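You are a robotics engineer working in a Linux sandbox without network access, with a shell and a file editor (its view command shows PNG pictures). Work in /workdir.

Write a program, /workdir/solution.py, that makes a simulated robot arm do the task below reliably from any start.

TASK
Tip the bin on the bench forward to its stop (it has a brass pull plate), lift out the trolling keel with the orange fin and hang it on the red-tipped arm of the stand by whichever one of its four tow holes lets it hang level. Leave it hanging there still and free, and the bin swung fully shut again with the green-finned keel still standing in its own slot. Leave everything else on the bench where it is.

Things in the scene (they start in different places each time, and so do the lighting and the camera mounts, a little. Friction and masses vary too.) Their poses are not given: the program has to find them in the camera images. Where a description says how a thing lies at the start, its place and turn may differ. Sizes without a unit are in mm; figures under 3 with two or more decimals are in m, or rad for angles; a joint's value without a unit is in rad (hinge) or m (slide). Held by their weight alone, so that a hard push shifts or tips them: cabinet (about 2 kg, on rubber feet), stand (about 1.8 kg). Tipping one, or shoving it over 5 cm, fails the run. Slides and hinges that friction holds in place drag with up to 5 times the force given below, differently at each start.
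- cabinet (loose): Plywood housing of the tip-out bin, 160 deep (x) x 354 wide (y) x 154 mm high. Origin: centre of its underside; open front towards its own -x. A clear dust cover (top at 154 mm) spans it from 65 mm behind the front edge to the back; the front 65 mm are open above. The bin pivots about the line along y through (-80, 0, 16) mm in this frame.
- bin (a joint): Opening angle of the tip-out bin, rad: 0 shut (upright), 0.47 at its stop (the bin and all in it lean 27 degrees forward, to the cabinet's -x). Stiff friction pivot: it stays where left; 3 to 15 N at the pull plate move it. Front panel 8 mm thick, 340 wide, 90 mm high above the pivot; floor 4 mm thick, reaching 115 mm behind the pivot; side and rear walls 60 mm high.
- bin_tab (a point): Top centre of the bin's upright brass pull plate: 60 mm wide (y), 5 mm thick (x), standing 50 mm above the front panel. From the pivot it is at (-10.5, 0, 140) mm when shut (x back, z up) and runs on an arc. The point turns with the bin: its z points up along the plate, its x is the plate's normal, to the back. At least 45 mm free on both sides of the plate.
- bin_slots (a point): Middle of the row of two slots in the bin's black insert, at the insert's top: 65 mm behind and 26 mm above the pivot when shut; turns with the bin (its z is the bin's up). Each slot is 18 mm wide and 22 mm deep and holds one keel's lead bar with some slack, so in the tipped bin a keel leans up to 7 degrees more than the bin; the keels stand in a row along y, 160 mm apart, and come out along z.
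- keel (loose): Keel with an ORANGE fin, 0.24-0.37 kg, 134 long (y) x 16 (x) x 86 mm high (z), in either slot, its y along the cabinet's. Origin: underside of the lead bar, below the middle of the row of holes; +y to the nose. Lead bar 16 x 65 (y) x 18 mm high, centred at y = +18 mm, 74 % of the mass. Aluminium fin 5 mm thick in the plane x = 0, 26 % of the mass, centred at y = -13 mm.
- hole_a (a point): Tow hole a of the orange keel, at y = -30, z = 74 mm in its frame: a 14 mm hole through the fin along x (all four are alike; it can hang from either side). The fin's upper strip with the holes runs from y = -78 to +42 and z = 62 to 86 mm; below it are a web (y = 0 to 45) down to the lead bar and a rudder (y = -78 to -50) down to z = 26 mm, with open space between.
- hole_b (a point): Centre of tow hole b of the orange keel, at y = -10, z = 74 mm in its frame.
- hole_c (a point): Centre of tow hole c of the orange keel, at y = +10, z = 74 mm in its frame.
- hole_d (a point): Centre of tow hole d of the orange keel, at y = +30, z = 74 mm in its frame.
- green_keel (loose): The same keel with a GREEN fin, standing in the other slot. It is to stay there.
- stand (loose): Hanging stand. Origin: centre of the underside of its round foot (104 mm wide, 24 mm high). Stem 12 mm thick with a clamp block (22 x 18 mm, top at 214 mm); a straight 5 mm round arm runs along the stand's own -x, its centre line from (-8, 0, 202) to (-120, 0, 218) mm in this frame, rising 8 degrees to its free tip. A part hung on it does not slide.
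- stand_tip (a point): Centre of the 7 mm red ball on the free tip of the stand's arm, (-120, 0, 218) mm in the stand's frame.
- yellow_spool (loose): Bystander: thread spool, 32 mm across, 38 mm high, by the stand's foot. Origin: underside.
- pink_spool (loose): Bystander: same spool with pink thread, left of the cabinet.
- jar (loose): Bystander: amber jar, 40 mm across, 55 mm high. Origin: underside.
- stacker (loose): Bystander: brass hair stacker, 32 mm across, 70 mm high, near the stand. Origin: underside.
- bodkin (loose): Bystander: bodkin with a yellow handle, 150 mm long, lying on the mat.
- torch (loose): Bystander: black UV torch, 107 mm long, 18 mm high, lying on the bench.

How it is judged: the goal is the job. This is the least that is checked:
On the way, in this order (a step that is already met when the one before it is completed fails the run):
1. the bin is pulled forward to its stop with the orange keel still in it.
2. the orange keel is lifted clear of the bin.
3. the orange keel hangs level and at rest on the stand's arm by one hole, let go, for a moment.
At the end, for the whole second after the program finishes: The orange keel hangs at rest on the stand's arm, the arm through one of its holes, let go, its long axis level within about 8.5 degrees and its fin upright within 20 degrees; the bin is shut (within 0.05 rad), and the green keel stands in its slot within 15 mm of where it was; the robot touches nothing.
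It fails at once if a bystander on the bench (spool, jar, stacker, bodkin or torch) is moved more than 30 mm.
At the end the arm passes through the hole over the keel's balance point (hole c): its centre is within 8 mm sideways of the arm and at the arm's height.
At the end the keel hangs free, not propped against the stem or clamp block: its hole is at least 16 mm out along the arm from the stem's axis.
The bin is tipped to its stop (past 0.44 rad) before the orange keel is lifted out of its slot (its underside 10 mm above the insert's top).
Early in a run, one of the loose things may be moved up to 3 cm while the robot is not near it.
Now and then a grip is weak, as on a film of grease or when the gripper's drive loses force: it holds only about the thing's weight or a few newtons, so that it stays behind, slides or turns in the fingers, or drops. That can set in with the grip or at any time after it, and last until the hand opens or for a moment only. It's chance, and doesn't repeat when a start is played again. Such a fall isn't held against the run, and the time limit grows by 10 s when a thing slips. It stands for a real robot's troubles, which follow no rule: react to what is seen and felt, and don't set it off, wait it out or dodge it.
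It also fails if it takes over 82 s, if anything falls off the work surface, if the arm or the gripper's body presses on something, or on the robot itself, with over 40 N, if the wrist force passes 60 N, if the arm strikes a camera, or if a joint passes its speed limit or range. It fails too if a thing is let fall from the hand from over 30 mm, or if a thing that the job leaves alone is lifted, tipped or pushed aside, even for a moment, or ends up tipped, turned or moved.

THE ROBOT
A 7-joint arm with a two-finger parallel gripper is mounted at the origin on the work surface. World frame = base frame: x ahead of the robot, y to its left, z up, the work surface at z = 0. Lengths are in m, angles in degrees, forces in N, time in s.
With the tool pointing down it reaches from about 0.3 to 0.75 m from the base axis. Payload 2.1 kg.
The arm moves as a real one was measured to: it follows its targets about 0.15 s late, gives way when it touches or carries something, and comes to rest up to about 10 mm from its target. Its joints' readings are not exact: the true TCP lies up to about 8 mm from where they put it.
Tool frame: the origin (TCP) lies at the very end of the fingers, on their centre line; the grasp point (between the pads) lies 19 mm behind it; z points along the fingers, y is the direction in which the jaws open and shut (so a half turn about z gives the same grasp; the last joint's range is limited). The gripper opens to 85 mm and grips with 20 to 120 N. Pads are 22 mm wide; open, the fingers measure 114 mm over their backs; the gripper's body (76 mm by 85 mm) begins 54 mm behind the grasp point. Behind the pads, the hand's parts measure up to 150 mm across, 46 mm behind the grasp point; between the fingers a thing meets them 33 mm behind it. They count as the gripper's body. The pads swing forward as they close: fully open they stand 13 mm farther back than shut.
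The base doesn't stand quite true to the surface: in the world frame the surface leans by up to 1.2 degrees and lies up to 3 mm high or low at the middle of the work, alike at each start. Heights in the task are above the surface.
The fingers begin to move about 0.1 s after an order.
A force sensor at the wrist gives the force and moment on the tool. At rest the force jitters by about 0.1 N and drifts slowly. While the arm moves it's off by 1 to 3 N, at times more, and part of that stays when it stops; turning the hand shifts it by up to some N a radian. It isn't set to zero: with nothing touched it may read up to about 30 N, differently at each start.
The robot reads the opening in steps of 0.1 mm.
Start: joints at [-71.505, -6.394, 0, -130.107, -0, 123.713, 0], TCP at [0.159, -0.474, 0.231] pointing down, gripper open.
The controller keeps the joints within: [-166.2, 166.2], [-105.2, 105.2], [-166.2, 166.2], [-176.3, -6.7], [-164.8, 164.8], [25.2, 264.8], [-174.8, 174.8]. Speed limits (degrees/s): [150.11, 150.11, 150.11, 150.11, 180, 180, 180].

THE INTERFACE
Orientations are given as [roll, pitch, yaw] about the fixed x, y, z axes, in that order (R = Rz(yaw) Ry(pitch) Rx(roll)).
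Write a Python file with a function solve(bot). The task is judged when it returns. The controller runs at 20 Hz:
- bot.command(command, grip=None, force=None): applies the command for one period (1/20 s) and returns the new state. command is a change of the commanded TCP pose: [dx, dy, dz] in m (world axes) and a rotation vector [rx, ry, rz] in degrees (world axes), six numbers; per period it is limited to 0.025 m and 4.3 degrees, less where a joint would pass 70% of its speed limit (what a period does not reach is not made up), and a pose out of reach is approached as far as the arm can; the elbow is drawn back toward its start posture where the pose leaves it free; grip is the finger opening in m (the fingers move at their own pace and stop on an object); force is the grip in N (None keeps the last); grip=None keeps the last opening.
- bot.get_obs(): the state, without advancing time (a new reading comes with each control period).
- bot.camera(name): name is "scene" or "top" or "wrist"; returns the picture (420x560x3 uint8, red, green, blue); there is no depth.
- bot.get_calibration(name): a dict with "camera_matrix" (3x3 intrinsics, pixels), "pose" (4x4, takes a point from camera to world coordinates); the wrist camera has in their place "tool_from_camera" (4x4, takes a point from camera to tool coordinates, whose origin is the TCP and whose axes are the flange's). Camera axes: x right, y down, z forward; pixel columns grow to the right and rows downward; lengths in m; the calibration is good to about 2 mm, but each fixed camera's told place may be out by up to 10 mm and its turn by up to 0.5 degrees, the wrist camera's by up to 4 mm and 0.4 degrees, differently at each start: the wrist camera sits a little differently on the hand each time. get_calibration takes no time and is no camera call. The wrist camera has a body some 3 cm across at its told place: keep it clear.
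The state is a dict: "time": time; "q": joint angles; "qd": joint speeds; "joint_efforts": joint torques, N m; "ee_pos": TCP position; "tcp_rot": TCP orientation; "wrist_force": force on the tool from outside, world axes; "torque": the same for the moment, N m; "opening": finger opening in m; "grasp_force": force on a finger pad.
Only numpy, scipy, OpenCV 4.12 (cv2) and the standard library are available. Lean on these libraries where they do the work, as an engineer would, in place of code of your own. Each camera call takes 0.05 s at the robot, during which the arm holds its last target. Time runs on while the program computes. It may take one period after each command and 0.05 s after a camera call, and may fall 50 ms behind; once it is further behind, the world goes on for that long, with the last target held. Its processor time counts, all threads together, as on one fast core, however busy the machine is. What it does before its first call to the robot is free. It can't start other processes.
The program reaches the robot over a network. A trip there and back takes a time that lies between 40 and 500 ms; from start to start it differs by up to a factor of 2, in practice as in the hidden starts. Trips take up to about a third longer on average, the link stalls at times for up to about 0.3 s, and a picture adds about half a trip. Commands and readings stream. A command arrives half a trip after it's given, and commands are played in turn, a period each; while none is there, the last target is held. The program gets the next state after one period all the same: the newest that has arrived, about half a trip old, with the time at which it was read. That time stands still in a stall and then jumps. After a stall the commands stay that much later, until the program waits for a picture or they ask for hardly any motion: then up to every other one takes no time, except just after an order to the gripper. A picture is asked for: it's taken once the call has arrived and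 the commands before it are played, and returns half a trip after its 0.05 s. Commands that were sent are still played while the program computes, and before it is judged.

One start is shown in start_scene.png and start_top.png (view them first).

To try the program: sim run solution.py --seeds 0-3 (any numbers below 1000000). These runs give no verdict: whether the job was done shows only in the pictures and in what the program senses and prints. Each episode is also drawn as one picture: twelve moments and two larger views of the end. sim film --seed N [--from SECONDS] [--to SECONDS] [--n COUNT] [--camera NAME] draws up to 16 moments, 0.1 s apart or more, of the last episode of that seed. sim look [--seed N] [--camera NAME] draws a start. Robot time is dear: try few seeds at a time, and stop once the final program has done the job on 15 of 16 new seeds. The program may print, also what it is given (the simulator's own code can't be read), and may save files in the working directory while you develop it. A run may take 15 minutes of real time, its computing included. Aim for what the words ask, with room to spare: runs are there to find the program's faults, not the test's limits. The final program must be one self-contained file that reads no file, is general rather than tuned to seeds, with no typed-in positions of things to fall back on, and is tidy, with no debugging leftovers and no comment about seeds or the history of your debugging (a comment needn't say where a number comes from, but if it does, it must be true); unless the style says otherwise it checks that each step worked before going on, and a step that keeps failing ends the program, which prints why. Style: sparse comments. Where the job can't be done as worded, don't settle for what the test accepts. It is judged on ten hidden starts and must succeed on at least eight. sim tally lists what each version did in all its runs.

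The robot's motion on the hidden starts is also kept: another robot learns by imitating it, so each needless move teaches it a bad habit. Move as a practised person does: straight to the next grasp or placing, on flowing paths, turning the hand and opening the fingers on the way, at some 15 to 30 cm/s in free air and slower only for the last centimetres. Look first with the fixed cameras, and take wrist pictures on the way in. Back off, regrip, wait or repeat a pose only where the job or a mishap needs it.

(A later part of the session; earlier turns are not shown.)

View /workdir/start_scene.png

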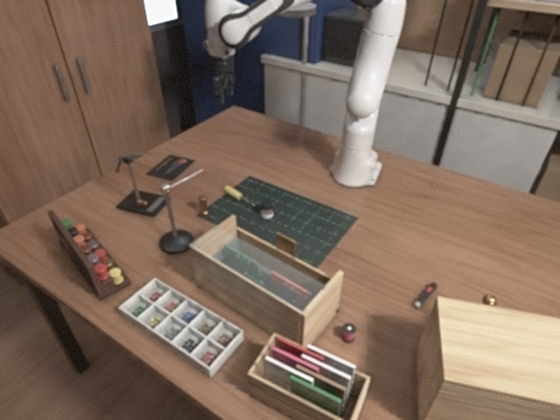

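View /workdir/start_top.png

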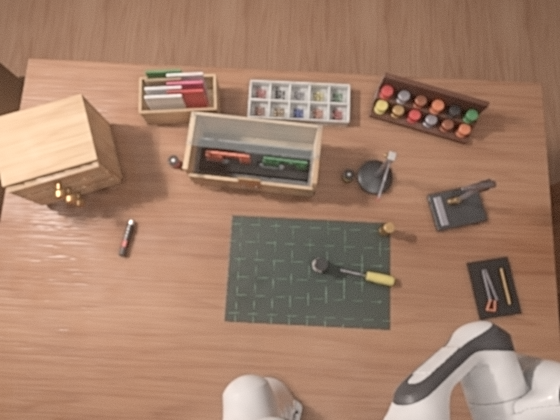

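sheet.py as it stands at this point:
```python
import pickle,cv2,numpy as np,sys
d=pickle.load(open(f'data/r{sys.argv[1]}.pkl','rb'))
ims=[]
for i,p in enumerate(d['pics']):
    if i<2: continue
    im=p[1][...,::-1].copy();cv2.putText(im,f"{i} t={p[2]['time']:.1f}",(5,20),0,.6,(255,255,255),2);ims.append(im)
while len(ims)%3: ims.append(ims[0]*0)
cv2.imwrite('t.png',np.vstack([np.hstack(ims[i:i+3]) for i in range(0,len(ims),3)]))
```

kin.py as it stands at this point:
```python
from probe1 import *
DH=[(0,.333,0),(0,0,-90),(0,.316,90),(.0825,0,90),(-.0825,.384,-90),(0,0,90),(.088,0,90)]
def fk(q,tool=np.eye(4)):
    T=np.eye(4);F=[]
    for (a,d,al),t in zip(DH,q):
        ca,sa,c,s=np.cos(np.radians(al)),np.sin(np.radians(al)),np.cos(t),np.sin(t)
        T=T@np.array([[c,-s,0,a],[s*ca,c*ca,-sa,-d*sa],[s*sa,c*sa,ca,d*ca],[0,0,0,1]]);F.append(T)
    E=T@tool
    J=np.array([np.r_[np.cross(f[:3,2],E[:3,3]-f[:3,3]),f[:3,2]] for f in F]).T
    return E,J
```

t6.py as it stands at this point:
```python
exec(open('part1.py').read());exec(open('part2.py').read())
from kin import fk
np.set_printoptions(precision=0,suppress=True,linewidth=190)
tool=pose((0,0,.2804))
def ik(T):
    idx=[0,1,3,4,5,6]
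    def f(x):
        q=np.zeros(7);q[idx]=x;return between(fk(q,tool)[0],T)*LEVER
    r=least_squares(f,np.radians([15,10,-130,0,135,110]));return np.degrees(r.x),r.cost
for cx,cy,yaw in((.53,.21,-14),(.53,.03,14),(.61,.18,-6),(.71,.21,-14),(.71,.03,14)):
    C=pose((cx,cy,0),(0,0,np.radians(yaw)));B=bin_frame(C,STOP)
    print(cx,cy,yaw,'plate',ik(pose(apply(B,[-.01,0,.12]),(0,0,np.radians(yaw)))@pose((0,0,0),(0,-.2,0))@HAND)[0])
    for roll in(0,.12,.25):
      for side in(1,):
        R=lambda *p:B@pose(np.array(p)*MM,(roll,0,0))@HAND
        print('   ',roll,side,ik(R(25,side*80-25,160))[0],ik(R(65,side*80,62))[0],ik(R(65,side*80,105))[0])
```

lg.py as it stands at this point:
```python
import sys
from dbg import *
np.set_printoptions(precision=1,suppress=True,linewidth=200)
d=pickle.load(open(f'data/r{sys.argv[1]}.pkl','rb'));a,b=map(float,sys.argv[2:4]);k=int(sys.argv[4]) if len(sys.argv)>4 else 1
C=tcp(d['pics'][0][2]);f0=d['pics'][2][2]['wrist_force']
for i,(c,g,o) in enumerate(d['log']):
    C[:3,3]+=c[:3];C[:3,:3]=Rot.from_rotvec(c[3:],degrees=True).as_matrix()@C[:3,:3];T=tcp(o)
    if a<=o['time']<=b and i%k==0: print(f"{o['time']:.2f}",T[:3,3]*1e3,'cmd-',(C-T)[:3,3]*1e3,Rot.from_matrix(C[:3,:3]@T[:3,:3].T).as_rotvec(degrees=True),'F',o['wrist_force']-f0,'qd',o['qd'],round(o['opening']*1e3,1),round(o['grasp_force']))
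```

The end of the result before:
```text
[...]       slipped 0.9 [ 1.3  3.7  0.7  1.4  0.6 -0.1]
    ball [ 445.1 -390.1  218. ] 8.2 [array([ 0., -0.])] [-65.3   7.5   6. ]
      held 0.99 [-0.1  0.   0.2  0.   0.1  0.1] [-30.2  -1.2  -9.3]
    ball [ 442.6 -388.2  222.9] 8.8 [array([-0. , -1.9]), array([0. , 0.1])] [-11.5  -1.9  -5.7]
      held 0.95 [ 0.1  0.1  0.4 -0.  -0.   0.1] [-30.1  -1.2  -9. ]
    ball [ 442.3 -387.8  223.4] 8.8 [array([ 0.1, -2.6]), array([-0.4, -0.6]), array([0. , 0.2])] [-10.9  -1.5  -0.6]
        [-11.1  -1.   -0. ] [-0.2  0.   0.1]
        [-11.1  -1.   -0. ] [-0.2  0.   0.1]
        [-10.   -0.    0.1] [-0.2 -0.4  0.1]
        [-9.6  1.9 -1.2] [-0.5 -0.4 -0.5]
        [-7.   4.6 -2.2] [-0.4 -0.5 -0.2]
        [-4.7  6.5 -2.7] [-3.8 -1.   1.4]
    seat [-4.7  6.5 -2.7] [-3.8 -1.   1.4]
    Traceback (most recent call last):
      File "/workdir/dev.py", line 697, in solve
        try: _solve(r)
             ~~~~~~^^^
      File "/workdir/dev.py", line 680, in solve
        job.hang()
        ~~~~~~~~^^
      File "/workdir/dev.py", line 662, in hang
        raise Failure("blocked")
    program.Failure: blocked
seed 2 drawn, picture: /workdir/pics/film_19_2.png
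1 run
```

```bash
cd /workdir; python3 sheet.py 2; sed -i "s/'qd',o\['qd'\]/'q',o['q'].round(0),'qd',o['qd']/" lg.py; python3 lg.py 2 16.5 21.2 2
```

View /workdir/t.png

```text
16.50 [ 413.6 -419.2  218.7] cmd- [16.2 -7.  -2.1] [-0.4  0.4 -0.3] F [ 0.6 -0.2 -3.3] q [ -37.    8.   -8. -114.    1.  123.   35.] qd [-0.1 12.   6.2 13.   1.2  3.9  8.9] 3.1 70
16.60 [ 423.4 -420.7  217.4] cmd- [ 9.4 -4.9 -1.3] [-0.1  0.6 -0.1] F [ 0.6 -0.2 -3.1] q [ -37.   10.   -8. -113.    1.  124.   36.] qd [-0.1 10.3  4.6 11.2  0.4  1.8  6.7] 3.1 70
16.70 [ 430.  -421.9  216. ] cmd- [ 1.9 -2.6 -1. ] [0.1 0.9 0.2] F [ 0.3  0.2 -3.2] q [ -37.   10.   -7. -112.    1.  124.   37.] qd [-0.6  6.9  3.3  7.3 -0.  -0.   4.2] 3.1 70
16.80 [ 432.9 -422.4  214.9] cmd- [-1.8 -1.6 -3.2] [0.2 1.3 0.5] F [ 0.5  0.1 -3.2] q [ -37.   11.   -7. -111.    1.  124.   37.] qd [-1.9  2.6  2.3  2.2  0.   0.   1. ] 3.1 70
16.90 [ 432.8 -422.6  213.8] cmd- [-2.4 -1.5 -4.2] [0.1 1.5 0.8] F [ 0.1 -0.  -2.3] q [ -38.   11.   -7. -111.    1.  124.   37.] qd [-2.5  1.2  1.9  0.  -0.1 -0.1 -0. ] 3.1 70
17.00 [ 432.3 -422.6  212. ] cmd- [-2.2 -1.9 -3.6] [-0.2  1.6  1. ] F [ 0.4 -0.1 -3.2] q [ -38.   11.   -7. -111.    1.  124.   37.] qd [-2.2  2.1  2.1 -0.  -0.   0.   0. ] 3.1 70
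17.10 [ 432.  -422.2  209.8] cmd- [-2.2 -2.8 -1.6] [-0.5  1.7  1.2] F [ 0.3  0.8 -3.3] q [ -38.   11.   -7. -111.    1.  124.   37.] qd [-1.6  2.   2.1 -0.1  0.   0.1  0.2] 3.1 70
17.20 [ 432.2 -421.5  208.1] cmd- [-2.5 -4.2  0.6] [-0.9  1.7  1.4] F [ 0.   0.2 -3.5] q [ -38.   12.   -6. -111.    1.  124.   37.] qd [-1.2  1.1  1.8  0.  -0.1 -0.1  0. ] 3.1 70
17.30 [ 432.5 -421.1  207.6] cmd- [-2.2 -4.9  2.5] [-1.1  1.6  1.4] F [ 0.2  0.3 -3.2] q [ -38.   12.   -6. -111.    1.  124.   37.] qd [-1.1 -0.1  1.6  0.1  0.1  0.1 -0.1] 3.1 70
17.40 [ 433.1 -421.   207.9] cmd- [-2.1 -5.4  4.3] [-1.2  1.5  1.4] F [ 0.1  0.4 -3.3] q [ -38.   12.   -6. -111.    1.  124.   37.] qd [-1.3 -0.   1.6  0.8  0.1 -0.  -0.1] 3.1 70
17.62 [ 435.3 -422.5  210.7] cmd- [-3.9 -4.   4.1] [-1.2  1.6  1.4] F [ 0.4  0.1 -2.7] q [ -39.   12.   -6. -111.    1.  124.   37.] qd [-1.1 -0.   1.2  1.7 -0.  -0.   0. ] 3.1 70
17.72 [ 435.8 -422.9  211.5] cmd- [-5.6 -1.   8.4] [-1.   1.9  2. ] F [ 0.2  0.2 -3.4] q [ -39.   12.   -6. -111.    1.  124.   37.] qd [-0.6  0.   0.7  0.6  0.  -0.  -0. ] 3.1 70
17.82 [ 436.8 -423.3  212.6] cmd- [-9.9  3.4  7.2] [-0.2  2.8  2.8] F [ 0.1  0.3 -3.5] q [ -39.   12.   -6. -111.    1.  124.   37.] qd [-0.8 -0.   1.6  2.2 -0.   0.   0.1] 3.1 70
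17.92 [ 438.7 -423.6  214.5] cmd- [-12.4   4.1   3.9] [-0.1  3.1  3.2] F [ 0.3 -0.3 -2.8] q [ -39.   12.   -5. -111.    1.  124.   37.] qd [-0.9 -0.5  2.4  1.  -1.  -0.  -0. ] 3.1 70
18.02 [ 439.4 -422.6  214.8] cmd- [-14.3   4.1   3. ] [-0.   3.1  3.2] F [ 0.1 -0.  -3.1] q [ -39.   12.   -5. -111.    1.  124.   37.] qd [-1.1  0.1  2.2 -0.1 -1.5 -1.5 -2.1] 3.1 70
18.12 [ 439.  -422.   214.5] cmd- [-15.5   4.7   2.5] [0.1 3.1 2.8] F [ 0.6  0.4 -3.3] q [ -39.   12.   -5. -111.    1.  124.   36.] qd [-1.5 -0.   1.5  0.  -1.2 -1.7 -2.3] 3.1 70
18.22 [ 437.7 -421.6  213.9] cmd- [-15.1   4.6   3.5] [-0.   2.9  2.4] F [ 0.6  0.2 -3. ] q [ -39.   12.   -5. -111.    1.  123.   36.] qd [-1.6  0.   1.1 -0.7 -0.9 -1.9 -1.3] 3.1 70
18.32 [ 436.4 -421.3  213.1] cmd- [-14.2   4.7   4.9] [-0.1  2.7  2.1] F [ 0.5  0.4 -3.2] q [ -39.   12.   -5. -111.    1.  123.   36.] qd [-1.4 -0.   1.1 -0.5 -0.6 -0.8 -0. ] 3.1 70
18.42 [ 435.9 -421.3  212.9] cmd- [-13.9   4.9   5.8] [-0.2  2.6  1.8] F [ 0.2  0.2 -3.2] q [ -40.   12.   -5. -111.    1.  123.   36.] qd [-1.2 -0.1  0.9 -0.1 -0.1 -0.1 -0. ] 3.1 70
18.52 [ 435.8 -421.3  213. ] cmd- [-13.7   5.    6.4] [-0.3  2.5  1.4] F [ 0.4  0.5 -3.5] q [ -40.   12.   -4. -111.    1.  123.   36.] qd [-0.9 -0.4  0.9  0.  -0.  -0.1 -0.1] 3.1 70
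18.62 [ 435.9 -421.4  213.7] cmd- [-13.6   5.2   6.4] [-0.4  2.5  1.1] F [ 0.1  0.2 -3.3] q [ -40.   11.   -4. -111.    1.  123.   36.] qd [-0.9 -1.   0.8 -0.2  0.  -0.   0. ] 3.1 70
18.72 [ 435.8 -421.4  214.7] cmd- [-13.5   5.3   5.9] [-0.4  2.5  1. ] F [ 0.4  0.3 -3.2] q [ -40.   11.   -4. -111.    1.  123.   36.] qd [-0.9 -1.4  0.7 -0.6  0.1  0.   0. ] 3.1 70
18.93 [ 435.5 -420.7  216.2] cmd- [-12.1   4.4   4.1] [-0.4  2.6  0.9] F [ 0.2  0.4 -3.4] q [ -40.   11.   -4. -111.    1.  123.   36.] qd [-0.4 -0.8  0.5 -0.8  0.   0.1 -0. ] 3.1 70
18.97 [ 435.4 -420.6  216.3] cmd- [-10.    3.6   2. ] [-0.4  2.7  0.8] F [ 0.3  0.5 -3.3] q [ -40.   11.   -4. -111.    1.  123.   36.] qd [-0.3 -0.5  0.4 -0.6 -0.1  0.   0.1] 3.1 70
18.97 [ 435.4 -420.6  216.3] cmd- [-8.3  4.2 -2.1] [-0.2  3.   0.7] F [ 0.3  0.5 -3.3] q [ -40.   11.   -4. -111.    1.  123.   36.] qd [-0.3 -0.5  0.4 -0.6 -0.1  0.   0.1] 3.1 70
19.23 [ 436.2 -419.6  216.2] cmd- [-6.5  3.9 -2.5] [-0.1  3.1  0.6] F [ 0.3  0.3 -3.2] q [ -40.   11.   -4. -111.    1.  123.   36.] qd [-0.1 -0.   0.4 -0.   0.   0.   0.4] 3.1 70
19.32 [ 436.4 -419.2  216.1] cmd- [-3.2  5.  -3.1] [-0.   3.3  0.5] F [ 0.2  0.1 -2.8] q [ -40.   11.   -4. -111.    1.  123.   36.] qd [-0.2  0.1  0.7 -0.8 -0.   0.1  1.2] 3.1 70
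19.43 [ 436.4 -417.5  214.8] cmd- [ 3.2  5.2 -2.1] [-0.2  3.2  0.8] F [-0.1  0.1 -3.9] q [ -40.   11.   -4. -111.    1.  123.   37.] qd [-0.1  0.1  1.8 -1.8 -0.2 -0.1  2.5] 3.1 70
19.52 [ 437.6 -415.5  213.8] cmd- [ 7.6  3.4 -1.2] [-0.4  3.   0.8] F [ 0.2 -0.1 -3.3] q [ -40.   11.   -4. -111.    1.  123.   37.] qd [-0.1  0.7  2.7  0.  -0.5 -0.2  3.5] 3.1 70
19.62 [ 439.6 -413.1  212.9] cmd- [11.5  1.  -0.5] [-0.6  3.   0.8] F [-0.1 -0.4 -3.5] q [ -40.   11.   -3. -111.    1.  123.   37.] qd [ 0.   0.9  3.7  0.1 -0.9 -0.2  3.9] 3.1 70
```

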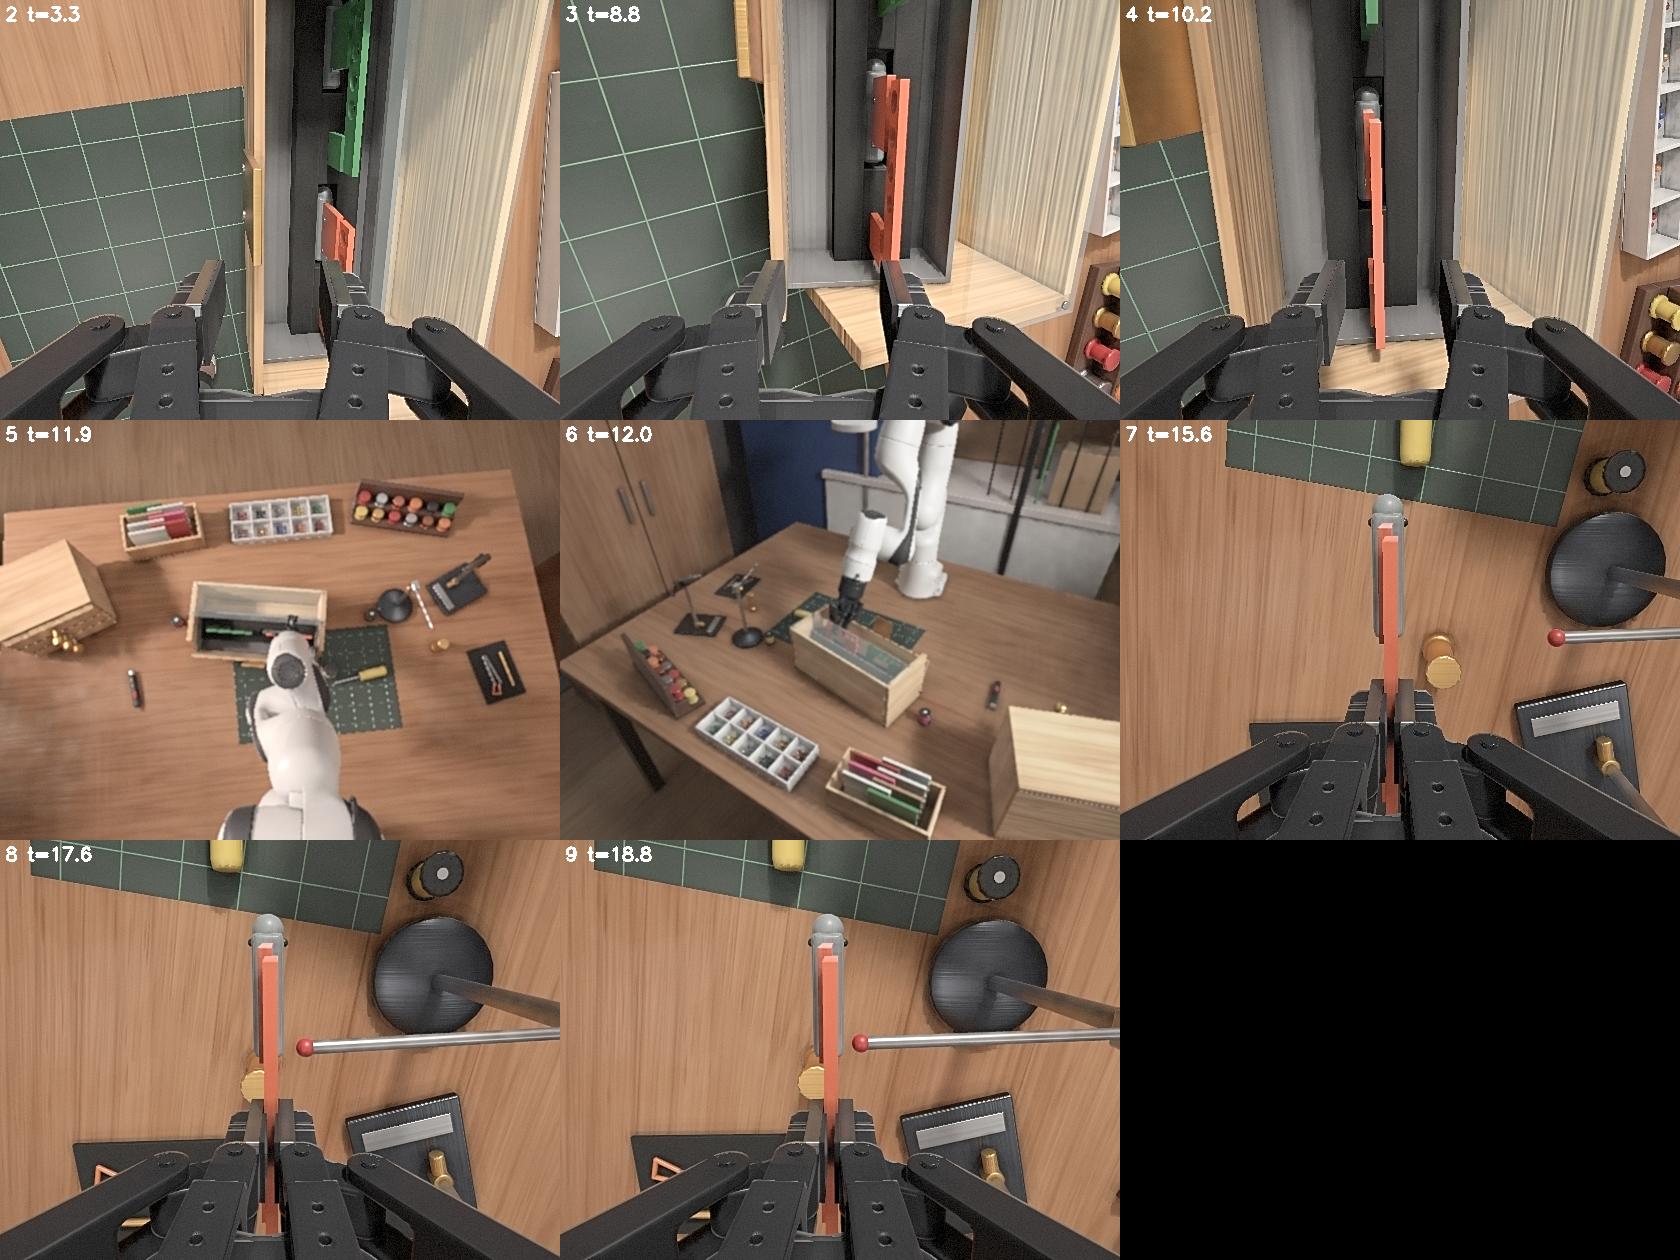

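```bash
cd /workdir; python3 lg.py 2 7 16.5 3 | cut -c1-200
```

```text
7.03 [403.1  63.8 108.1] cmd- [-25.8   4.5 -25.4] [ 0.2  3.  -0.5] F [ 8.9 -2.7 16.1] q [ -12.  -16.   26. -168.    2.  170.  112.] qd [ 0.   0.   0.9 -2.4  0.   3.7  1.1] 38.0 7
7.17 [401.7  64.2 106.8] cmd- [ 6.3  1.6 11.4] [-1.   3.8  1.2] F [ 8.7 -3.1 16.8] q [ -12.  -16.   26. -169.    2.  170.  112.] qd [ 0.   0.   1.3 -2.5 -0.1  3.3  1.4] 38.0 7
7.33 [403.9  64.4 109.5] cmd- [-0.9 -2.5 28.2] [-0.6  2.5  0.1] F [-1.5  0.  -1.4] q [ -12.  -16.   26. -167.    2.  168.  112.] qd [  1.   -0.4  -3.9  24.8   0.1 -43.4  -9.1] 38.0 0
7.47 [411.8  62.7 123.9] cmd- [-12.1  -9.8  31. ] [-0.1  0.6 -0.2] F [ 1.2 -0.2  0. ] q [ -11.  -17.   24. -164.    2.  162.  111.] qd [  8.8 -15.8 -14.5  13.    4.7 -39.2  -8.2] 38.0 0
7.62 [410.5  54.8 142.2] cmd- [-10.9 -24.2  13.5] [ 0.5 -3.2  0.5] F [0.8 0.8 0.9] q [ -10.  -20.   22. -163.    3.  157.  109.] qd [  7.9 -27.  -17.8  -2.9   6.8 -21.5 -14.2] 38.0 0
7.78 [405.3  35.2 152.9] cmd- [  3.5 -36.9  12.5] [-0.7 -7.4  2.2] F [-0.8  1.1 -0.3] q [  -9.  -24.   19. -165.    4.  156.  106.] qd [  0.  -18.9 -23.7 -20.2  -0.4  15.  -27.5] 38.0 0
7.92 [406.7   7.8 157.7] cmd- [  4.7 -35.9  10.9] [-1.2 -6.5  1.7] F [-0.7  0.1  0.9] q [  -9.  -26.   15. -168.    4.  161.  101.] qd [ -4.8  -9.3 -28.8 -20.8   0.   37.5 -35.4] 38.0 0
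8.07 [408.7 -21.7 160.8] cmd- [  4.2 -18.6  11.4] [-1.2 -4.2  1.4] F [-0.9 -0.4  0.8] q [ -10.  -27.   11. -171.    4.  166.   96.] qd [ -4.7  -1.8 -24.4 -11.8   0.   27.9 -30.5] 38.0 0
8.22 [410.7 -38.1 163.4] cmd- [ 3.  -4.9 13.2] [-1.  -2.6  0.6] F [-0.7 -1.   0. ] q [ -11.  -27.    8. -172.    4.  169.   93.] qd [  0.   -0.4  -8.9  -0.8  -0.    6.1 -10.5] 38.0 0
8.38 [412.5 -40.1 167. ] cmd- [ 1.7 -5.7 12.7] [-0.8 -2.5 -0.3] F [-0.3  0.  -0.2] q [ -11.  -27.    8. -172.    4.  169.   93.] qd [ 0.1 -4.7  0.2  0.1 -0.1  0.1 -0. ] 38.0 0
8.53 [414.4 -41.  172.2] cmd- [-0.4 -6.9  8.7] [-0.3 -2.2 -1.3] F [0.3 0.1 0.2] q [ -11.  -28.    8. -172.    4.  169.   93.] qd [-1.6 -4.3 -0.  -0.1 -0.1 -0.1 -0. ] 38.0 0
8.68 [414.7 -43.8 174.8] cmd- [-1.2 -3.3  6. ] [-0.1 -2.  -1.3] F [0.1 0.2 0.4] q [ -11.  -28.    8. -172.    4.  169.   93.] qd [-2.3 -1.9  0.  -1.1  0.   0.  -0. ] 38.0 0
8.94 [412.9 -44.7 173.9] cmd- [ 8.  -1.3 -0.7] [ 0.  -1.3 -1.1] F [-0.   0.2  0. ] q [ -11.  -29.    8. -172.    4.  169.   93.] qd [ 0.1 -0.1  0.  -0.6 -0.   0.6  0.5] 38.0 0
9.09 [413.4 -44.7 173.9] cmd- [37.3  1.7 -2.2] [ 0.1 -1.7 -1.4] F [-0.8 -0.2  0.1] q [ -11.  -29.    8. -172.    4.  169.   93.] qd [-0.9  4.1  1.8  1.4  0.   5.6  3.1] 38.0 0
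9.24 [427.9 -42.8 177.4] cmd- [53.3  2.6  2.4] [-0.  -2.2 -1.4] F [-1.1  0.5 -0.6] q [ -12.  -26.    9. -170.    4.  171.   94.] qd [-12.1  26.9  18.5  24.3  -0.9  12.8  11.7] 38.0 0
9.39 [459.7 -38.7 184.6] cmd- [29.9  0.   1.4] [-0.2 -1.5 -1.1] F [ 0.4 -0.   1.1] q [ -15.  -21.   13. -166.    3.  173.   96.] qd [-21.6  33.5  24.1  33.  -11.2   7.1  17.9] 38.0 0
9.54 [481.6 -36.8 184.9] cmd- [  1.5   0.4 -10. ] [-0.1  0.1 -0.5] F [1.8 0.1 0.2] q [ -17.  -17.   15. -162.    1.  173.   98.] qd [-10.1  16.    8.8  12.2  -7.2   0.    7.4] 38.0 0
9.69 [480.6 -36.3 176.3] cmd- [ -0.5   1.  -11.8] [ 0.   0.1 -0.3] F [ 0.6 -0.4  0.2] q [ -18.  -16.   16. -162.    0.  173.   99.] qd [-1.5  6.   1.8 -2.5 -5.1  0.1  3.7] 38.0 0
9.84 [475.5 -35.1 165.9] cmd- [ 4.4  0.8 -4.4] [-0.  -0.8 -0.3] F [-0.2 -0.  -0.2] q [ -18.  -15.   16. -162.   -0.  173.  100.] qd [-0.5  6.4  0.3 -0.6 -4.6  0.   2.9] 38.0 0
9.99 [473.5 -33.9 160. ] cmd- [7.7 0.3 1.1] [-0.1 -1.5 -0.3] F [-0.2  0.2  0.3] q [ -18.  -14.   16. -162.   -1.  173.  100.] qd [-0.1  2.9  0.1  0.1 -3.8  0.9  2.8] 38.0 0
10.26 [474.3 -33.  159.6] cmd- [ 9.7 -1.  -2.7] [ 0.2 -1.5 -0.4] F [-0.1 -0.1  0.3] q [ -18.  -14.   16. -162.   -2.  173.  101.] qd [-0.   0.1  0.   0.3 -1.2  0.1  0.9] 38.0 0
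10.41 [474.8 -33.3 159. ] cmd- [ 15.   -1.5 -15.4] [ 0.3 -1.8 -0.4] F [-0.3  0.2  0.9] q [ -18.  -14.   16. -162.   -2.  174.  101.] qd [-5.4  5.3  2.3 -0.1 -8.9  6.2  6.3] 38.0 0
10.56 [476.7 -35.7 150.4] cmd- [ 20.3  -1.  -21.1] [ 0.7 -2.2 -0.4] F [-0.2  0.1  0.4] q [ -21.  -12.   18. -162.   -5.  176.  103.] qd [-33.2  19.3  25.8   1.6 -31.6  20.2  24. ] 38.0 0
10.71 [481.5 -37.7 135. ] cmd- [ 17.8   9.5 -15.8] [ 2.  -1.3  3.1] F [ 0.3  1.  -0. ] q [ -30.   -9.   25. -161.  -12.  179.  109.] qd [-83.7  23.8  70.5   7.7 -57.3  20.3  45.8] 38.0 0
10.86 [486.3 -39.2 123.3] cmd- [ 15.9   5.8 -13.1] [ 1.  -1.2  2.5] F [-5.3  0.9  2.3] q [ -41.   -6.   35. -160.  -19.  181.  114.] qd [-44.3  11.2  37.9   5.1 -15.5   6.5   8. ] 38.0 2
11.01 [487.9 -39.6 118.9] cmd- [ 14.9   6.9 -12.7] [ 1.1 -1.6  2.2] F [-5.6  0.1  2.4] q [ -51.   -5.   44. -160.  -22.  182.  116.] qd [-83.6  -0.3  79.8   3.5 -31.2   3.1  28.6] 38.0 2
11.16 [489.2 -39.2 115. ] cmd- [ 10.2   7.5 -17.5] [ 2.4 -0.2  2.2] F [-2.7  0.7  1.3] q [ -64.   -5.   57. -159.  -25.  183.  120.] qd [-89.8   0.   89.8   2.2  -6.5   5.5   9.4] 38.0 1
11.31 [489.3 -39.7 109.6] cmd- [ 10.8   9.3 -11.7] [ 3.6 -0.7  1.9] F [-0.2  0.3  0.2] q [ -76.   -5.   68. -159.  -26.  183.  120.] qd [-55.2   3.2  53.8   1.7  -0.   -0.1  -0. ] 38.0 0
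11.46 [490.7 -41.2 108.5] cmd- [12.   9.2 -6.8] [ 2.9 -1.3  2.2] F [-0.3  0.6 -0.2] q [ -78.   -4.   70. -159.  -26.  183.  120.] qd [ 20.7   6.8 -25.4   3.6   0.5   0.1   0. ] 38.0 0
11.61 [491.5 -40.3 109.1] cmd- [11.1  6.2 -8.7] [ 1.7 -1.1  2.3] F [-2.2  0.3 -2.3] q [ -73.   -3.   64. -158.  -26.  183.  120.] qd [ 27.2   5.9 -29.6   0.   -0.1   0.3  -0. ] 38.0 1
11.76 [491.6 -40.  108.4] cmd- [10.8  4.9 -8.9] [ 1.1 -1.   2.7] F [-2.8  0.4  1.1] q [ -73.   -3.   65. -158.  -26.  183.  120.] qd [-27.8   0.   28.6   0.7   0.7  -0.    0. ] 38.0 1
12.13 [494.4 -41.  109.1] cmd- [ 9.2  6.3 -6.9] [ 1.6 -1.2  2.1] F [-10.4   1.4   2.8] q [ -78.   -3.   70. -158.  -24.  183.  119.] qd [ 0.1  0.3  0.1 -3.5 -0.3 -3.5 -4.1] 5.5 55
12.28 [489.4 -41.  105.5] cmd- [14.4  6.4 -3.4] [ 1.6 -1.8  2. ] F [-3.9  1.2 -4.9] q [ -77.   -3.   68. -159.  -24.  183.  119.] qd [ 25.3   0.8 -25.   -0.4   0.5  -0.4   0. ] 3.3 66
12.43 [489.1 -40.5 105.7] cmd- [12.2  2.8  0.7] [-0.2 -2.4  2.5] F [-4.2  0.  -4.5] q [ -75.   -3.   66. -159.  -24.  183.  119.] qd [ 2.1 -0.  -1.3 -0.5  3.9 -0.  -2.5] 3.3 66
12.58 [488.2 -40.5 105.4] cmd- [10.9  5.4 13.8] [-0.7 -4.   2.8] F [-2.5  0.9 -6. ] q [ -73.   -3.   65. -159.  -24.  183.  118.] qd [ 31.8  -0.1 -31.6  -1.4   0.4   0.5  -3.3] 3.2 66
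12.73 [487.3 -40.2 107.5] cmd- [ 1.5  0.4 26.6] [-1.4 -2.   1.1] F [-1.9  0.6 -5.6] q [ -64.   -3.   55. -159.  -24.  183.  118.] qd [ 87.6  -2.8 -88.3  -3.4  -0.    0.1  -0.7] 3.2 66
12.88 [485.5 -41.4 112.7] cmd- [-14.8  -9.7  38.6] [-2.2  4.4 -0.6] F [-2.6  2.7 -5.3] q [ -49.   -4.   41. -160.  -23.  183.  118.] qd [101.1  -9.7 -99.   -3.3  14.1 -13.5 -10.2] 3.2 67
13.03 [481.2 -45.8 121.1] cmd- [-16. -18.  56.] [-0.8  9.2 -0.5] F [-0.2  8.5 -9.9] q [ -34.   -6.   27. -159.  -17.  177.  113.] qd [ 94.8 -22.  -76.3  12.4  60.1 -60.3 -42.1] 3.1 68
13.18 [481.6 -60.9 153.3] cmd- [-24.2 -26.8  47.2] [ 1.9 11.3  4.5] F [ 2.1  7.  -6.6] q [ -24.  -11.   19. -155.  -10.  164.  107.] qd [  37.5  -34.3  -44.6   39.5   38.2 -107.2  -41.5] 3.1 69
13.33 [477.3 -73.1 194.6] cmd- [-27.  -44.9  35.8] [ 4.  10.9  6.5] F [ 3.3 16.7 -4.9] q [ -20.  -15.   13. -149.   -4.  149.   99.] qd [ 18.2 -15.8 -36.2  39.2  31.2 -94.3 -63.8] 3.1 70
13.48 [ 462.5 -117.5  226.4] cmd- [-23.4 -39.   19.4] [3.7 6.9 7.3] F [ 1.7 -1.4 -2.4] q [ -19.  -16.    6. -143.   -3.  136.   89.] qd [ -2.5   0.2 -42.8  38.1   5.4 -64.9 -66.9] 3.1 70
13.63 [ 447.7 -158.7  246.5] cmd- [-26.4 -45.4  -3.8] [1.4 4.9 8.6] F [ 0.3 -1.2 -1.2] q [ -20.  -16.    1. -139.   -2.  129.   80.] qd [ -6.2   0.8 -27.3  16.7   0.1 -28.5 -56.1] 3.1 70
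13.78 [ 430.9 -195.9  247.2] cmd- [-28.1 -53.2  -6.6] [0.8 4.5 8.3] F [ 0.4  0.2 -2.3] q [ -22.  -15.   -2. -138.   -2.  127.   71.] qd [-13.2   7.4 -24.4   1.3  -0.1  -0.3 -61. ] 3.1 70
13.93 [ 411.3 -239.1  239.6] cmd- [-24.  -51.    0.5] [0.4 4.3 7.9] F [ 0.4  0.6 -3.6] q [ -24.  -14.   -6. -137.   -2.  127.   62.] qd [-15.7  12.3 -23.8   9.3  -2.2  -0.8 -59.6] 3.1 70
14.07 [ 395.7 -279.9  238.2] cmd- [-16.8 -56.6  -3.7] [0.3 4.4 7. ] F [ 0.7 -0.3 -3. ] q [ -26.  -12.   -9. -135.   -2.  127.   54.] qd [-14.   13.8 -18.5  16.5  -0.5  -3.7 -52.5] 3.1 70
14.23 [ 383.4 -323.6  238.1] cmd- [  1.7 -59.   -4.3] [0.5 2.3 4.7] F [-0.9  1.  -3.4] q [ -28.   -9.  -12. -132.   -2.  126.   46.] qd [-14.2  25.  -15.3  25.3   0.1   0.1 -45.1] 3.1 70
14.38 [ 379.  -369.6  236.6] cmd- [  8.4 -47.   -3. ] [0.5 1.5 3.2] F [ 0.2 -0.6 -4.6] q [ -30.   -4.  -14. -127.   -2.  126.   40.] qd [-14.3  34.9  -9.8  37.9  10.4   0.1 -37.5] 3.1 70
14.53 [ 383.3 -409.1  235.2] cmd- [  1.6 -26.4  -3.5] [0.8 1.8 2.3] F [-0.5 -1.4 -4. ] q [ -32.    1.  -15. -122.   -0.  126.   35.] qd [-12.2  30.   -1.7  31.7   9.5   0.  -21.3] 3.1 70
14.68 [ 386.7 -433.1  230.6] cmd- [-7.3  2.4 -3.5] [1.9 2.5 2.2] F [ 0.5 -1.  -2.9] q [ -34.    4.  -15. -118.    1.  126.   33.] qd [ -7.3  16.8  -0.1  15.7   4.5   0.1 -10.3] 3.1 70
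14.83 [ 385.3 -438.2  225.3] cmd- [-12.3  15.2  -8.1] [3.1 3.5 2. ] F [ 0.1 -0.4 -3.1] q [ -34.    6.  -15. -117.    1.  126.   32.] qd [ -1.6   2.2   1.8  -0.2  -0.1 -10.   -0. ] 3.1 70
14.98 [ 380.2 -429.5  218.7] cmd- [-8.7  9.1 -3.4] [2.  2.6 1.8] F [-0.6  0.2 -3.3] q [ -35.    6.  -14. -118.    1.  124.   32.] qd [-3.   1.3  4.8 -2.1  0.  -8.  -0. ] 3.1 70
15.13 [ 378.6 -424.4  214.6] cmd- [-7.5  5.9  2.7] [1.2 2.2 1.5] F [ 0.3  0.3 -3.2] q [ -35.    6.  -13. -118.    1.  124.   32.] qd [-3.8  0.5  4.6 -0.   0.  -2.7  0. ] 3.1 70
15.28 [ 378.4 -423.   214.1] cmd- [-5.9  6.  13.3] [0.6 1.7 1.1] F [-0.1  0.3 -3.4] q [ -36.    6.  -13. -118.    1.  123.   32.] qd [-3.6  0.2  4.3  0.8  0.  -0.8  0.1] 3.1 70
15.43 [ 381.2 -423.4  218.5] cmd- [-8.6  8.  12.8] [0.6 2.1 1.1] F [ 0.3 -0.  -3.2] q [ -36.    6.  -12. -117.    1.  123.   32.] qd [-2.9 -2.6  4.4  3.8 -0.  -4.2 -0. ] 3.1 70
16.00 [ 382.4 -420.2  227.4] cmd- [-4.7  3.2 -4.9] [0.3 2.8 0.8] F [ 0.1  0.1 -3.5] q [ -37.    5.  -11. -117.    1.  122.   32.] qd [-0.3 -0.   0.7 -0.   0.1 -0.2  0.1] 3.1 70
16.15 [ 383.9 -418.4  226.3] cmd- [11.5 -4.9 -6.3] [-0.8  1.6  0.2] F [-0.4 -0.4 -2.7] q [ -37.    5.  -11. -117.    1.  122.   32.] qd [-1.2  2.8  4.4 -0.   0.  -0.1  3.3] 3.1 70
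16.30 [ 391.4 -415.7  221.3] cmd- [21.8 -9.1 -3.1] [-1.   0.4 -0.4] F [-0.1  0.9 -3.1] q [ -37.    6.  -10. -116.    1.  122.   33.] qd [-0.   9.4  6.5  7.7  0.   6.5  8.2] 3.1 70
16.45 [ 408.  -418.2  219.2] cmd- [19.  -7.9 -2.3] [-0.5  0.3 -0.4] F [ 0.1  0.2 -3.6] q [ -37.    8.   -9. -115.    1.  123.   35.] qd [-0.1 12.3  6.7 13.1  0.3  4.8  9.9] 3.1 70
```

```bash
cd /workdir; cat > t6.py <<'E'
exec(''.join(open(f'/workdir/part{i}.py').read() for i in (1,2,3,4)))
from kin import fk
np.set_printoptions(precision=0,suppress=True,linewidth=220)
tool=pose((0,0,.2804))
def track(q,T,n=25):
    A=fk(q,tool)[0];d=btw(A,T);worst=1
    for i in range(1,n+1):
        G=shifted(A,d*i/n)
        for k in range(2):
            E,J=fk(q,tool);J=LEVER[:,None]*J;P=J.T@inv(J@J.T+1e-5*np.eye(6));q=q+P@(LEVER*btw(E,G))-(np.eye(7)-P@J)[2]*q[2]*.02
        worst=min(worst,np.linalg.svd(J)[1][-1])
    return q,worst
btw=between
for cx,cy,yaw in((.53,.03,14),(.53,.03,-12),(.53,.21,-14),(.53,.21,12),(.565,.035,-10),(.61,.18,-6),(.61,.05,8),(.70,.21,-14)):
  for side in(1,-1):
    C=pose((cx,cy,0),(0,0,np.radians(yaw)));B=bin_frame(C,STOP)
    q0,_=track(np.radians([0,0,0,-130,0,130,90]),pose(apply(B,[-.01,0,.16]),(0,0,np.radians(yaw)))@pose((0,0,0),(0,-.1,0))@HAND)
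    out=[]
    for roll in(-.45,-.3,0,.3,.45):
        K=B@slot(side)@pose(rotvec=(0,.07,0))
        R=lambda x,z:K@offset(x,-13,75)@pose(rotvec=(roll,0,0))@offset(0,0,z)@HAND
        q,w1=track(q0,R(0,50));q,w2=track(q,R(0,-17));q2,w3=track(q,B@offset(0,0,40)@inv(B)@R(0,-17))
        out.append(f"{roll}: {w1*1e3:.0f},{min(w2,w3)*1e3:.0f} {np.degrees(q[[1,3,4,5,6]]).round().astype(int)}")
    print(cx,cy,yaw,side,' | '.join(out))
E
python3 t6.py
```

```text
0.53 0.03 14 1 -0.45: 63,58 [  -2 -151  -73  153  164] | -0.3: 57,38 [  -3 -153  -69  165  156] | 0: 57,12 [  -3 -161   16  181   75] | 0.3: 65,51 [  -2 -152   67  160   21] | 0.45: 81,73 [  -1 -150   69  148   14]
0.53 0.03 14 -1 -0.45: 37,36 [   2 -147  -91  164  159] | -0.3: 35,22 [   3 -148  -80  174  143] | 0: 53,32 [   2 -150   49  171   25] | 0.3: 85,79 [   4 -142   55  147   12] | 0.45: 93,102 [   8 -138   55  135    9]
0.53 0.03 -12 1 -0.45: 96,108 [  10 -135  -52  132  172] | -0.3: 89,86 [   6 -140  -52  144  170] | 0: 55,37 [   3 -148  -50  168  160] | 0.3: 32,18 [   4 -147   81  177   41] | 0.45: 30,29 [   4 -146   95  166   22]
0.53 0.03 -12 -1 -0.45: 88,79 [  -1 -150  -65  146  167] | -0.3: 71,56 [  -3 -153  -64  157  162] | 0: 59,14 [  -4 -160  -32  180  124] | 0.3: 56,29 [  -4 -155   72  169   27] | 0.45: 59,48 [  -4 -153   76  157   17]
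0.53 0.21 -14 1 -0.45: 99,103 [  25 -111  -40  117  177] | -0.3: 98,108 [  20 -119  -41  129  176] | 0: 81,69 [  13 -132  -44  154  175] | 0.3: 24,21 [  12 -140  -50  181  175] | 0.45: 13,15 [  15 -131  104  181   35]
0.53 0.21 -14 -1 -0.45: 99,112 [   8 -137  -48  130  176] | -0.3: 99,91 [   3 -143  -49  142  174] | 0: 64,41 [  -1 -152  -52  166  169] | 0.3: 41,14 [  -6 -162    9  190  107] | 0.45: 37,32 [ -23 -162   30  196   78]
0.53 0.21 12 1 -0.45: 88,101 [  12 -132  -56  135  168] | -0.3: 81,80 [   9 -137  -55  147  164] | 0: 48,35 [   7 -144  -45  170  148] | 0.3: 38,31 [   7 -143   71  173   41] | 0.45: 51,48 [   7 -142   84  162   25]
0.53 0.21 12 -1 -0.45: 79,75 [   5 -143  -68  148  163] | -0.3: 62,54 [   3 -146  -66  159  156] | 0: 47,16 [   2 -154   -8  179   98] | 0.3: 58,50 [   3 -146   67  161   26] | 0.45: 69,71 [   4 -144   71  150   18]
0.565 0.035 -10 1 -0.45: 94,105 [  13 -130  -53  133  169] | -0.3: 88,85 [  10 -135  -52  144  166] | 0: 52,39 [   7 -143  -46  168  154] | 0.3: 31,26 [   8 -143   72  175   46] | 0.45: 42,42 [   7 -141   89  165   26]
0.565 0.035 -10 -1 -0.45: 87,80 [   4 -144  -65  146  165] | -0.3: 70,58 [   2 -147  -63  157  159] | 0: 49,17 [   1 -154  -27  179  118] | 0.3: 49,43 [   2 -148   71  164   27] | 0.45: 60,63 [   3 -146   75  153   18]
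0.61 0.18 -6 1 -0.45: 97,104 [  27 -109  -45  124  166] | -0.3: 96,99 [  22 -116  -44  136  164] | 0: 70,61 [  18 -127  -38  160  155] | 0.3: 31,29 [  17 -134   24  180   96] | 0.45: 37,33 [  18 -128   77  173   44]
0.61 0.18 -6 -1 -0.45: 97,97 [  14 -129  -54  137  165] | -0.3: 90,77 [  11 -134  -53  149  160] | 0: 49,36 [   9 -142  -37  171  139] | 0.3: 41,35 [   9 -140   67  171   43] | 0.45: 51,52 [   9 -138   80  161   27]
0.61 0.05 8 1 -0.45: 77,82 [  12 -133  -64  145  160] | -0.3: 68,62 [  10 -136  -60  156  153] | 0: 42,29 [   9 -144  -16  176  108] | 0.3: 59,50 [   9 -138   63  163   33] | 0.45: 75,69 [  10 -136   69  152   23]
0.61 0.05 8 -1 -0.45: 63,59 [  11 -136  -74  157  153] | -0.3: 49,42 [  11 -137  -64  167  139] | 0: 46,35 [  10 -141   29  173   52] | 0.3: 78,73 [  12 -133   55  151   23] | 0.45: 85,92 [  15 -129   58  140   18]
0.7 0.21 -14 1 -0.45: 65,65 [ 48 -74 -35 111 159] | -0.3: 82,82 [ 41 -85 -33 124 159] | 0: 92,88 [  33 -101  -28  149  153] | 0.3: 56,57 [  30 -112   -6  171  129] | 0.45: 45,46 [  31 -115   19  178  101]
0.7 0.21 -14 -1 -0.45: 102,100 [  28 -107  -43  128  161] | -0.3: 101,95 [  24 -113  -41  139  158] | 0: 68,62 [  20 -124  -31  162  145] | 0.3: 37,37 [  20 -129   28  176   87] | 0.45: 43,38 [  20 -125   68  171   47]
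```

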